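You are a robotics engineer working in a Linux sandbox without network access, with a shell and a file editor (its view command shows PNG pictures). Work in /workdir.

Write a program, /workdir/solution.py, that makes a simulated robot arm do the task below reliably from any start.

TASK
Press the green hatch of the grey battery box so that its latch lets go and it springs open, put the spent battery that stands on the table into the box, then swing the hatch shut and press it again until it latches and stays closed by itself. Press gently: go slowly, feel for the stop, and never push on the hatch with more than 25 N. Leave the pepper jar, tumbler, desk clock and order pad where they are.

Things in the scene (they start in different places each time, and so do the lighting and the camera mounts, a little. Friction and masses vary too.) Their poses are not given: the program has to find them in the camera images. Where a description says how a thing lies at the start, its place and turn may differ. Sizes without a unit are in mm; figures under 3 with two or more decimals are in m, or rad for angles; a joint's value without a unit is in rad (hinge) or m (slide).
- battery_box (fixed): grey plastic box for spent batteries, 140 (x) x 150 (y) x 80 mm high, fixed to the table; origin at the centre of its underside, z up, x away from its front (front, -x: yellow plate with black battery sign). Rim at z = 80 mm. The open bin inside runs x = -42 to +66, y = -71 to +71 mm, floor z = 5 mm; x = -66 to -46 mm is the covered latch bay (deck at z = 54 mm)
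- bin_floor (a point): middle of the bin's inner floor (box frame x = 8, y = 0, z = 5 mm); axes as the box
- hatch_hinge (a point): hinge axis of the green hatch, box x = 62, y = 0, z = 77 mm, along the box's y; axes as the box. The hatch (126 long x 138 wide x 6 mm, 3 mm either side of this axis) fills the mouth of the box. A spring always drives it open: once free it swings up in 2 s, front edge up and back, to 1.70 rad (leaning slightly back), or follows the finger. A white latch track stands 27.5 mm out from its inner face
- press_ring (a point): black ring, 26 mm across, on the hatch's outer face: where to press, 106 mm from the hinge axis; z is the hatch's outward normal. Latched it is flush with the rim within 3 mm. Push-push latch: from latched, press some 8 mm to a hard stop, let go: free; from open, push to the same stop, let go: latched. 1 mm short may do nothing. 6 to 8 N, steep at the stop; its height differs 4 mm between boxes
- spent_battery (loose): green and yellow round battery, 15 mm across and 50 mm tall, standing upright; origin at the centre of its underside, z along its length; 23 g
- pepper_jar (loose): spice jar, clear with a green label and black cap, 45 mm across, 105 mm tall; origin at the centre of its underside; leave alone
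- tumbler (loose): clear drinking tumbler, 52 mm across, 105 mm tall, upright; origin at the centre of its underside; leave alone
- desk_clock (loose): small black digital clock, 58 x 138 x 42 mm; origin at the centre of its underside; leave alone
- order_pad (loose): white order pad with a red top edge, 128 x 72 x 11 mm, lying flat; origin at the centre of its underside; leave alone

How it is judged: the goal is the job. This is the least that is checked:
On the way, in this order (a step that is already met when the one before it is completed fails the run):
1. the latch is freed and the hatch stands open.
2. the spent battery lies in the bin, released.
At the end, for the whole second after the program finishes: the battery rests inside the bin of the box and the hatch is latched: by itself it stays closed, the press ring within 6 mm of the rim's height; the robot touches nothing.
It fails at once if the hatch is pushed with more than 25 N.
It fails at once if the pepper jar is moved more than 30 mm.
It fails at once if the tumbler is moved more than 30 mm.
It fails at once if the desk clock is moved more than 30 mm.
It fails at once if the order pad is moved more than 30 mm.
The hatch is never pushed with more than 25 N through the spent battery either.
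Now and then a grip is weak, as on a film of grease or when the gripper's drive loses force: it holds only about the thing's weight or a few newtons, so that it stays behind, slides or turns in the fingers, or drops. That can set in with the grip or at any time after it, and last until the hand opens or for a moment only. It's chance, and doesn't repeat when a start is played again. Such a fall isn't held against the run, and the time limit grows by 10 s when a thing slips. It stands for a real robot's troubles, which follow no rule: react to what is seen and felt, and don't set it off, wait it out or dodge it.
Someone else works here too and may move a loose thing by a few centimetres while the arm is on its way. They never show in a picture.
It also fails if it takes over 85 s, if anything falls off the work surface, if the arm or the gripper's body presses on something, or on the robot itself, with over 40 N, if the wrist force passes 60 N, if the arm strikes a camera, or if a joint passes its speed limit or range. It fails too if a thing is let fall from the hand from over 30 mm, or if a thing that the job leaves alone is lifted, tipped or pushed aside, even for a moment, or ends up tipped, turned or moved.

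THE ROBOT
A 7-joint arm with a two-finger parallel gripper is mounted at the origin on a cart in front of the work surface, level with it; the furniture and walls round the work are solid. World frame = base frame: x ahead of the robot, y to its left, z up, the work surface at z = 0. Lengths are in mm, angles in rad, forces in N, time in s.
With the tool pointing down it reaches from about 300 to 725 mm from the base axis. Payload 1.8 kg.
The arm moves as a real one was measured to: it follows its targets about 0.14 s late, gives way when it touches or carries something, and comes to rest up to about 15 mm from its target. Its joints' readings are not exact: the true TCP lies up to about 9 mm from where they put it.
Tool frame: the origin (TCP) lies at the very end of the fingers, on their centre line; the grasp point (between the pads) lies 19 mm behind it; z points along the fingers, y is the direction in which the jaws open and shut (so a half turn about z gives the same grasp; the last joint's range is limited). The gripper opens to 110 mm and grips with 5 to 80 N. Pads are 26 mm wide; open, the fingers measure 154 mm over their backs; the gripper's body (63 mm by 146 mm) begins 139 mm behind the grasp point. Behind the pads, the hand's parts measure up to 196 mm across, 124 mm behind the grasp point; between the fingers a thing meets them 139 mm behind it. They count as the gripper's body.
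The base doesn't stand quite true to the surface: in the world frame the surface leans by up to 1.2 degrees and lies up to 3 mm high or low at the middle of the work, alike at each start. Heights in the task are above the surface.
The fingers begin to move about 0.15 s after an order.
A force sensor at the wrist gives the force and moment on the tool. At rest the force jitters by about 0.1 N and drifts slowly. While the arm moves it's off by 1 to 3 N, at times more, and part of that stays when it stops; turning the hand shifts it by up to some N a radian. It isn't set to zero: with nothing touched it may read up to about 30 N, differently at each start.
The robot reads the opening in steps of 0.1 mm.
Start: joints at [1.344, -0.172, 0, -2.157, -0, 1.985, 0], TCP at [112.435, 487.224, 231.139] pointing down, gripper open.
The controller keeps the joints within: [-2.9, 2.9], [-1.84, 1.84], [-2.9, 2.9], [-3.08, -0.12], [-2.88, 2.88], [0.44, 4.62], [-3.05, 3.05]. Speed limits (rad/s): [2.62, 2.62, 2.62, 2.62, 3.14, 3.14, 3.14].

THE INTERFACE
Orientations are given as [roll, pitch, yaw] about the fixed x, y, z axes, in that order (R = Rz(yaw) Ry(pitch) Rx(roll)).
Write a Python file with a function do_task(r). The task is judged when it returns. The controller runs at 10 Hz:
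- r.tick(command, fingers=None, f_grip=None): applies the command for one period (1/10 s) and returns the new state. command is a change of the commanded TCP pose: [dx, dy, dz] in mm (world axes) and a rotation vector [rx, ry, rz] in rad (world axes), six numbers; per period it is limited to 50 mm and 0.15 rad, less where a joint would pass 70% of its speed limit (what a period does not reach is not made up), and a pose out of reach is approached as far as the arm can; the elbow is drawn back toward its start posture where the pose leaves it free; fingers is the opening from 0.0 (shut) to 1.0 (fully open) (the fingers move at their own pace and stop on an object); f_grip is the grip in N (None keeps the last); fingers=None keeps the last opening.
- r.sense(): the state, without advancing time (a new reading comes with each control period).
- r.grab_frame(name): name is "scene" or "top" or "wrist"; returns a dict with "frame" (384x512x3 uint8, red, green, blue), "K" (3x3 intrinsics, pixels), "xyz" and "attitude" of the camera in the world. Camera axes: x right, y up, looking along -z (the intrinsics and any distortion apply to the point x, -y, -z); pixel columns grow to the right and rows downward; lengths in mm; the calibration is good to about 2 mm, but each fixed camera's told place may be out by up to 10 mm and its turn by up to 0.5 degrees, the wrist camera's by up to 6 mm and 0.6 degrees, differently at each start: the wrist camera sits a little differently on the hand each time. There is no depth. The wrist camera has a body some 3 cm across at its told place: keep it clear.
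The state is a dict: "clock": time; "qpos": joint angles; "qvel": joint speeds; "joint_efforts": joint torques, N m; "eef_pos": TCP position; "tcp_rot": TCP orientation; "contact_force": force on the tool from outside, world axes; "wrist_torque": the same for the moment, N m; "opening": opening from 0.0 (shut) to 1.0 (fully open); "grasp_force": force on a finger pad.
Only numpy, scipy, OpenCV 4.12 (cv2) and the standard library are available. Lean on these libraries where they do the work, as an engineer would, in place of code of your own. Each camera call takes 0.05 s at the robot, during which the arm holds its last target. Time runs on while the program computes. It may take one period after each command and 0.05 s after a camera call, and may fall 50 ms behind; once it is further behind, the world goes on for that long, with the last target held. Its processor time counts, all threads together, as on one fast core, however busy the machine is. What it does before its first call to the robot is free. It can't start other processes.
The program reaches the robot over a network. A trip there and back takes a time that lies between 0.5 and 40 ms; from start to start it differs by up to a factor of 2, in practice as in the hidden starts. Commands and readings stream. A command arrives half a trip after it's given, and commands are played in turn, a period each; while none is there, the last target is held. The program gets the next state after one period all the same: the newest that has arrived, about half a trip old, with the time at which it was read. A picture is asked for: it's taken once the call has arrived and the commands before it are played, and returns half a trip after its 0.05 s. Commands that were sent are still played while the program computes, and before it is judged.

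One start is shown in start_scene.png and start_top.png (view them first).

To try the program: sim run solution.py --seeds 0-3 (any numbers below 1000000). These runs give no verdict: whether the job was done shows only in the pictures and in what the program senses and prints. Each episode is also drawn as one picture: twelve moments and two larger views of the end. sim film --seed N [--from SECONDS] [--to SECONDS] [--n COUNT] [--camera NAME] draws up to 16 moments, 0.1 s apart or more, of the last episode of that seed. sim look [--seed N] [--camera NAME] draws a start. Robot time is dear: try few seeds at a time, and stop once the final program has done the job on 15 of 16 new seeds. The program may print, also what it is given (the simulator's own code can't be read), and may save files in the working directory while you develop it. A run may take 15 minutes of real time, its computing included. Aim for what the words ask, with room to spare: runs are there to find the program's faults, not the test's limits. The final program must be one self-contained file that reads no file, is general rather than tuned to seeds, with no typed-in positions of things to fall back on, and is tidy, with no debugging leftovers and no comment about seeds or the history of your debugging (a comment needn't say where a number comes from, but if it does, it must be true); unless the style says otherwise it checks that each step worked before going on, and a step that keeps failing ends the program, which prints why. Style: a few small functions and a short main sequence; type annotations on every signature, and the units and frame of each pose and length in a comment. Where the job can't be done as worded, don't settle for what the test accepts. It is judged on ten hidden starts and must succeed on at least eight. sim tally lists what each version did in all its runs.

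View /workdir/start_scene.png

View /workdir/start_top.png

```bash
cd /workdir; ls -la; sim --help; sim run --help; sim look --help; sim film --help; nproc; python3 -V
```

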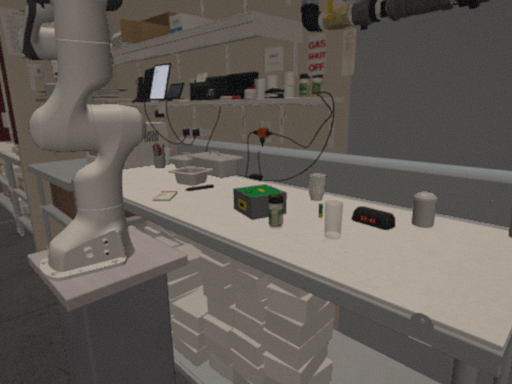

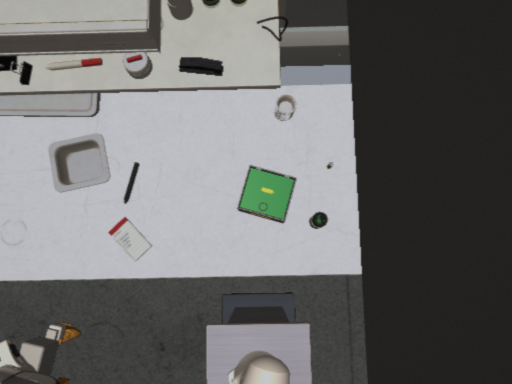

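```text
total 540
drwxr-xr-x  3 agent agent   4096 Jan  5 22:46 .
drwxr-xr-x 23 root  root    4096 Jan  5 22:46 ..
drwxr-xr-x  2 agent agent   4096 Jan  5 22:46 pics
-rw-r--r--  1 agent agent 316471 Jan  1  1970 start_scene.png
-rw-r--r--  1 agent agent 217561 Jan  1  1970 start_top.png
usage: sim [-h] {run,look,film,tally} ...

positional arguments:
  {run,look,film,tally}

options:
  -h, --help            show this help message and exit
usage: sim run [-h] [--seeds SEEDS] [--film] program

positional arguments:
  program

options:
  -h, --help     show this help message and exit
  --seeds SEEDS
  --film
usage: sim look [-h] [--seed SEED] [--camera CAMERA]

options:
  -h, --help       show this help message and exit
  --seed SEED
  --camera CAMERA
usage: sim film [-h] [--seed SEED] [--from START] [--to STOP] [--n N]
                [--camera CAMERA]

options:
  -h, --help       show this help message and exit
  --seed SEED
  --from START
  --to STOP
  --n N
  --camera CAMERA
4
Python 3.13.15
```

```bash
cd /workdir; for s in 1 2 3 4 5 6; do sim look --seed $s --camera top; sim look --seed $s --camera scene; done; sim look --seed 1 --camera wrist; ls pics; python3 -c "import matplotlib; print(1)"
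```

```text
picture: /workdir/pics/look_1.png
picture: /workdir/pics/look_2.png
picture: /workdir/pics/look_3.png
picture: /workdir/pics/look_4.png
picture: /workdir/pics/look_5.png
picture: /workdir/pics/look_6.png
picture: /workdir/pics/look_7.png
picture: /workdir/pics/look_8.png
picture: /workdir/pics/look_9.png
picture: /workdir/pics/look_10.png
picture: /workdir/pics/look_11.png
picture: /workdir/pics/look_12.png
picture: /workdir/pics/look_13.png
look_1.png
look_10.png
look_11.png
look_12.png
look_13.png
look_2.png
look_3.png
look_4.png
look_5.png
look_6.png
look_7.png
look_8.png
look_9.png
Traceback (most recent call last):
  File "<string>", line 1, in <module>
    import matplotlib; print(1)
    ^^^^^^^^^^^^^^^^^
ModuleNotFoundError: No module named 'matplotlib'
```

```bash
cd /workdir; mkdir -p dev; python3 -c "
import cv2,numpy as np
im=[cv2.imread(f'pics/look_{i}.png') for i in range(1,14)]
print([i.shape for i in im])
t=im[0:12:2]; s=im[1:12:2]
cv2.imwrite('dev/tops.png',np.vstack([np.hstack(t[:3]),np.hstack(t[3:])]))
cv2.imwrite('dev/scenes.png',np.vstack([np.hstack(s[:3]),np.hstack(s[3:])]))
"
```

View /workdir/dev/tops.png

View /workdir/dev/scenes.png

View /workdir/pics/look_13.png

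```text
[(384, 512, 3), (384, 512, 3), (384, 512, 3), (384, 512, 3), (384, 512, 3), (384, 512, 3), (384, 512, 3), (384, 512, 3), (384, 512, 3), (384, 512, 3), (384, 512, 3), (384, 512, 3), (384, 512, 3)]
```

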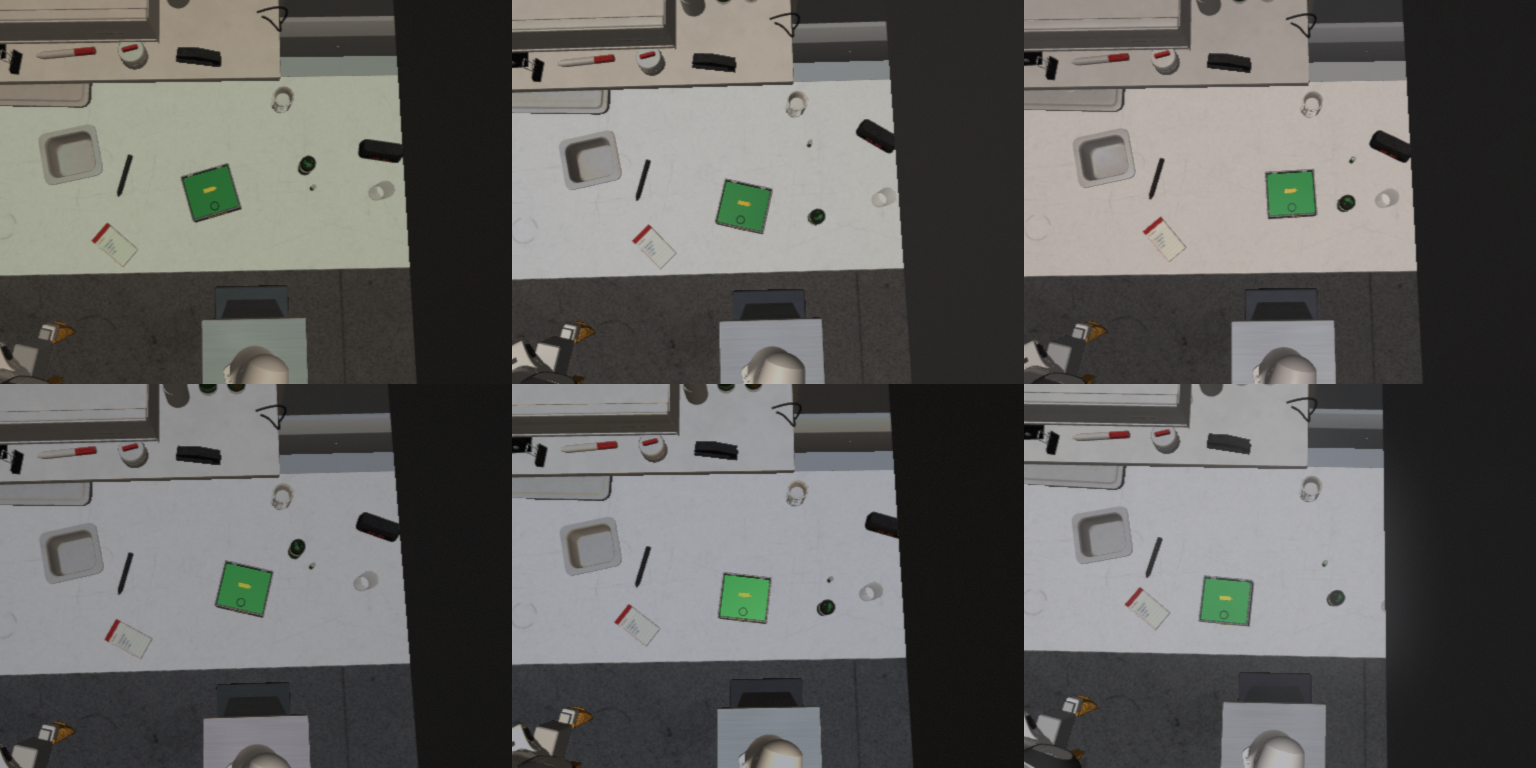

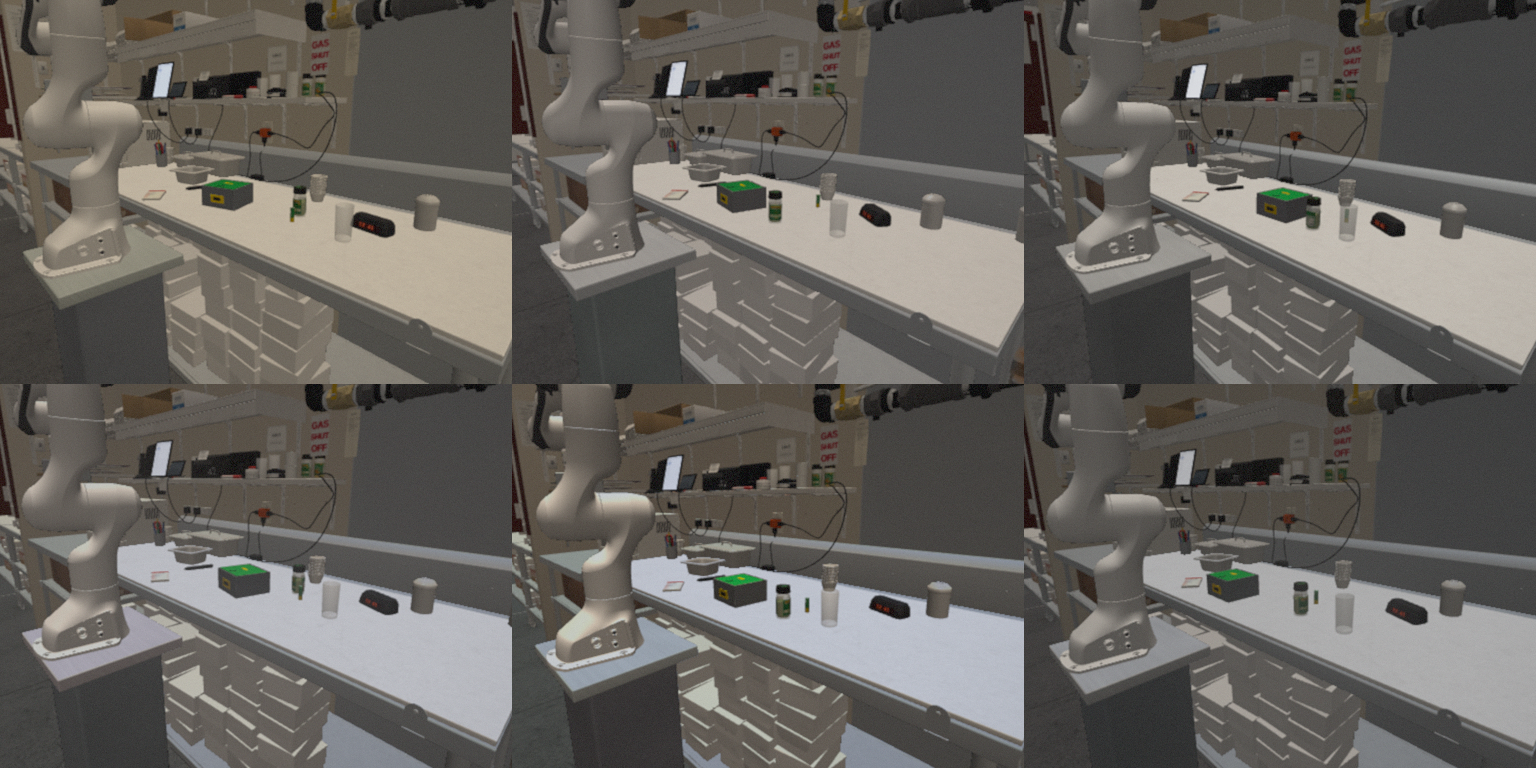

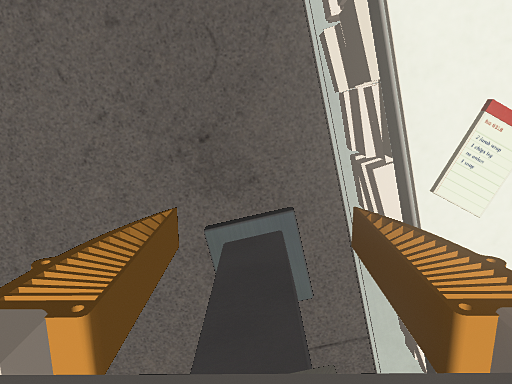

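```bash
cd /workdir; cat > dev/probe.py <<'E'
import numpy as np, cv2, pickle, time
from scipy.spatial.transform import Rotation as R
np.set_printoptions(precision=3,suppress=True,linewidth=200)
def do_task(r):
    s=r.sense(); print(s)
    D=[]
    def snap(n):
        f=r.grab_frame(n); D.append((n,f,r.sense())); return f
    for n in ('top','scene','wrist'):
        f=snap(n); print(n,{k:v for k,v in f.items() if k!='frame'})
    Rt=R.from_euler('xyz',s['tcp_rot'])
    print('cam in tool',Rt.inv().apply(np.array(f['xyz'])-s['eef_pos']),(Rt.inv()*R.from_euler('xyz',f['attitude'])).as_matrix())
    print(Rt.as_matrix())
    c=[np.array(s['eef_pos'],float),Rt]
    def move(p,Rg,T,fing=None):
        p0,R0=c; n=int(T*10); rv=(Rg*R0.inv()).as_rotvec(); last=0
        for i in range(1,n+1):
            u=i/n; u=u*u*(3-2*u)
            s=r.tick(list((np.array(p)-p0)*(u-last))+list(rv*(u-last)),fing); last=u
        c[0]=np.array(p,float);c[1]=Rg
        for i in range(12):
            s=r.tick([0]*6)
            if i in(0,1,2,3,5,11):print(i,s['clock'],np.array(s['eef_pos'])-p,(R.from_euler('xyz',s['tcp_rot'])*Rg.inv()).as_rotvec(),np.array(s['contact_force']),s['opening'])
        print(np.array(s['qpos']))
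    def down(y): return R.from_euler('xyz',[np.pi,0,y])
    y0=s['tcp_rot'][2]-1.344
    move([380,300,260],down(y0+.6),2); snap('wrist')
    move([450,80,260],down(y0),2); snap('wrist');snap('top');snap('scene')
    move([450,80,160],down(y0),1.5,0.0); snap('wrist');snap('top');snap('scene')
    move([480,-150,200],down(y0),2,0.5); snap('wrist');snap('top');snap('scene')
    move([480,-150,140],down(y0+1),2,0.5); snap('wrist');snap('top');snap('scene')
    pickle.dump(D,open('dev/probe.pkl','wb'))
E
time sim run dev/probe.py --seeds 1
```

```text
seed 1: ran (17.63 s)
  peaks (forces smoothed over 0.04 s; joint_speed as a share of its limit): {'wrist_N': 0.87, 'joint_speed': 0.24}
  printed:
    {'clock': 0.0, 'qpos': array([ 1.344, -0.171, -0.002, -2.156,  0.   ,  1.985, -0.   ]), 'qvel': array([-0.003, -0.001,  0.004,  0.003,  0.002,  0.003,  0.002]), 'joint_efforts': array([  0.117, -26.732,   0.052,  25.152,   0.736,   2.663,  -0.045]), 'eef_pos': array([113.183, 487.258, 231.092]), 'tcp_rot': array([-3.141, -0.   ,  1.343]), 'contact_force': array([ 0.667, -4.399, -1.976]), 'wrist_torque': array([-0.049,  0.007, -0.044]), 'grasp_force': 0.0, 'opening': 1.0004343891402716}
    top {'K': array([[436.458,   0.   , 250.151],
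           [  0.   , 436.458, 190.608],
           [  0.   ,   0.   ,   1.   ]]), 'xyz': array([ 383.423,   35.822, 1368.783]), 'attitude': array([ 0.113, -0.013, -1.59 ])}
    scene {'K': array([[344.525,   0.   , 252.031],
           [  0.   , 344.525, 188.869],
           [  0.   ,   0.   ,   1.   ]]), 'xyz': array([-293.295, -882.103,  385.044]), 'attitude': array([ 1.323, -0.   , -0.765])}
    wrist {'K': array([[364.429,   0.   , 259.564],
           [  0.   , 364.429, 187.509],
           [  0.   ,   0.   ,   1.   ]]), 'xyz': array([121.699, 557.631, 452.377]), 'attitude': array([-0.215,  0.   , -0.228])}
    cam in tool [  70.498   -7.689 -221.275] [[-0.     0.977  0.213]
     [ 1.     0.    -0.   ]
     [-0.     0.213 -0.977]]
    [[ 0.226  0.974 -0.   ]
     [ 0.974 -0.226  0.   ]
     [ 0.    -0.    -1.   ]]
    0 2.2583 [-5.283  1.183 -2.797] [0.022 0.003 0.022] [ 1.185 -4.191 -1.714] 1.0004343891402716
    1 2.3583 [-3.915  0.27  -2.99 ] [0.021 0.003 0.019] [ 0.361 -4.618 -1.783] 1.0004343891402716
    2 2.4583 [-3.837  0.355 -3.467] [0.018 0.003 0.018] [ 0.065 -4.323 -2.134] 1.0004343891402716
    3 2.5583 [-4.058  0.651 -3.818] [0.016 0.002 0.018] [ 0.014 -3.973 -2.306] 1.0004343891402716
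    5 2.7583 [-3.806  0.379 -3.917] [ 0.013 -0.001  0.018] [-0.147 -4.453 -1.731] 1.0004343891402716
    11 3.3583 [-2.12  -1.658 -3.591] [ 0.005 -0.007  0.014] [-0.337 -4.24  -2.139] 1.0004343891402716
    [ 0.858 -0.255 -0.173 -2.175 -0.047  1.933  0.094]
    0 5.5083 [ 3.7    4.452 -4.196] [0.011 0.01  0.021] [-0.041 -4.715 -1.986] 1.0004343891402716
    1 5.6083 [ 3.979  3.05  -4.054] [0.01  0.009 0.018] [-0.282 -4.289 -2.077] 1.0004343891402716
    2 5.7083 [ 4.042  2.96  -3.797] [0.008 0.008 0.018] [-0.444 -4.295 -2.347] 1.0004343891402716
    3 5.8083 [ 4.053  3.124 -3.532] [0.006 0.007 0.018] [-0.511 -4.27  -2.023] 1.0004343891402716
    5 6.0083 [ 4.246  2.53  -3.057] [0.002 0.005 0.018] [-0.48  -4.139 -1.918] 1.0004343891402716
    11 6.6083 [ 4.916 -0.339 -2.025] [-0.009  0.001  0.013] [-0.248 -4.054 -2.297] 1.0004343891402716
    [ 0.362 -0.304 -0.165 -2.216 -0.061  1.912  0.214]
    0 8.3667 [-1.644 -1.77   0.968] [-0.014  0.006  0.001] [-0.562 -4.361 -1.879] 0.004199095022624434
    1 8.4667 [-1.664 -1.784  0.516] [-0.015  0.006  0.   ] [-0.234 -4.38  -2.021] 0.004199095022624434
    2 8.5667 [-1.515 -1.754  0.585] [-0.015  0.005 -0.   ] [-0.433 -4.27  -2.041] 0.004199095022624434
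    3 8.6667 [-1.474 -1.74   0.62 ] [-0.015  0.005 -0.001] [-0.485 -4.133 -1.832] 0.004199095022624434
    5 8.8667 [-1.459 -1.718  0.684] [-0.015  0.005 -0.002] [-0.42  -4.3   -1.737] 0.004199095022624434
    11 9.4667 [-1.444 -1.656  0.816] [-0.015  0.005 -0.004] [-0.22  -4.204 -1.85 ] 0.004199095022624434
    [ 0.261 -0.235 -0.077 -2.408 -0.038  2.166  0.214]
    0 11.725 [-2.317  5.162 -2.917] [ 0.003 -0.012 -0.01 ] [-0.431 -5.234 -1.8  ] 0.4996923076923077
    1 11.825 [-2.083  3.677 -2.942] [ 0.002 -0.011 -0.01 ] [-0.127 -4.476 -2.085] 0.4996923076923077
    2 11.925 [-2.016  3.698 -3.009] [ 0.001 -0.01  -0.01 ] [-0.176 -4.358 -1.871] 0.4996923076923077
    3 12.025 [-2.004  4.087 -2.946] [-0.    -0.01  -0.009] [ 0.108 -4.481 -2.075] 0.4996923076923077
    5 12.225 [-2.083  4.006 -2.721] [-0.003 -0.009 -0.008] [-0.211 -4.241 -1.723] 0.4996923076923077
    11 12.825 [-2.621  2.264 -2.56 ] [-0.008 -0.008 -0.007] [-0.407 -3.976 -1.804] 0.4996923076923077
    [-0.118 -0.159 -0.172 -2.231 -0.038  2.084 -0.261]
    0 15.0833 [-2.217 -0.668  1.603] [-0.013  0.011 -0.014] [ 0.609 -4.754 -1.807] 0.4996923076923077
    1 15.1833 [-2.207 -0.641  1.471] [-0.013  0.011 -0.008] [ 0.405 -4.676 -2.028] 0.4996923076923077
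    2 15.2833 [-2.141 -0.628  1.503] [-0.014  0.011 -0.006] [ 0.424 -4.607 -2.228] 0.4996923076923077
    3 15.3833 [-2.12  -0.607  1.52 ] [-0.014  0.011 -0.005] [ 0.675 -4.68  -1.802] 0.4996923076923077
    5 15.5833 [-2.113 -0.614  1.55 ] [-0.014  0.011 -0.005] [ 0.317 -4.877 -2.01 ] 0.4996923076923077
    11 16.1833 [-2.094 -0.627  1.622] [-0.014  0.011 -0.005] [ 0.493 -4.401 -1.939] 0.4996923076923077
    [-0.203 -0.076 -0.092 -2.288 -0.029  2.206 -1.271]
seed 1 drawn, picture: /workdir/pics/film_1_1.png
1 run

real	0m18.711s
user	0m0.035s
sys	0m0.016s
```

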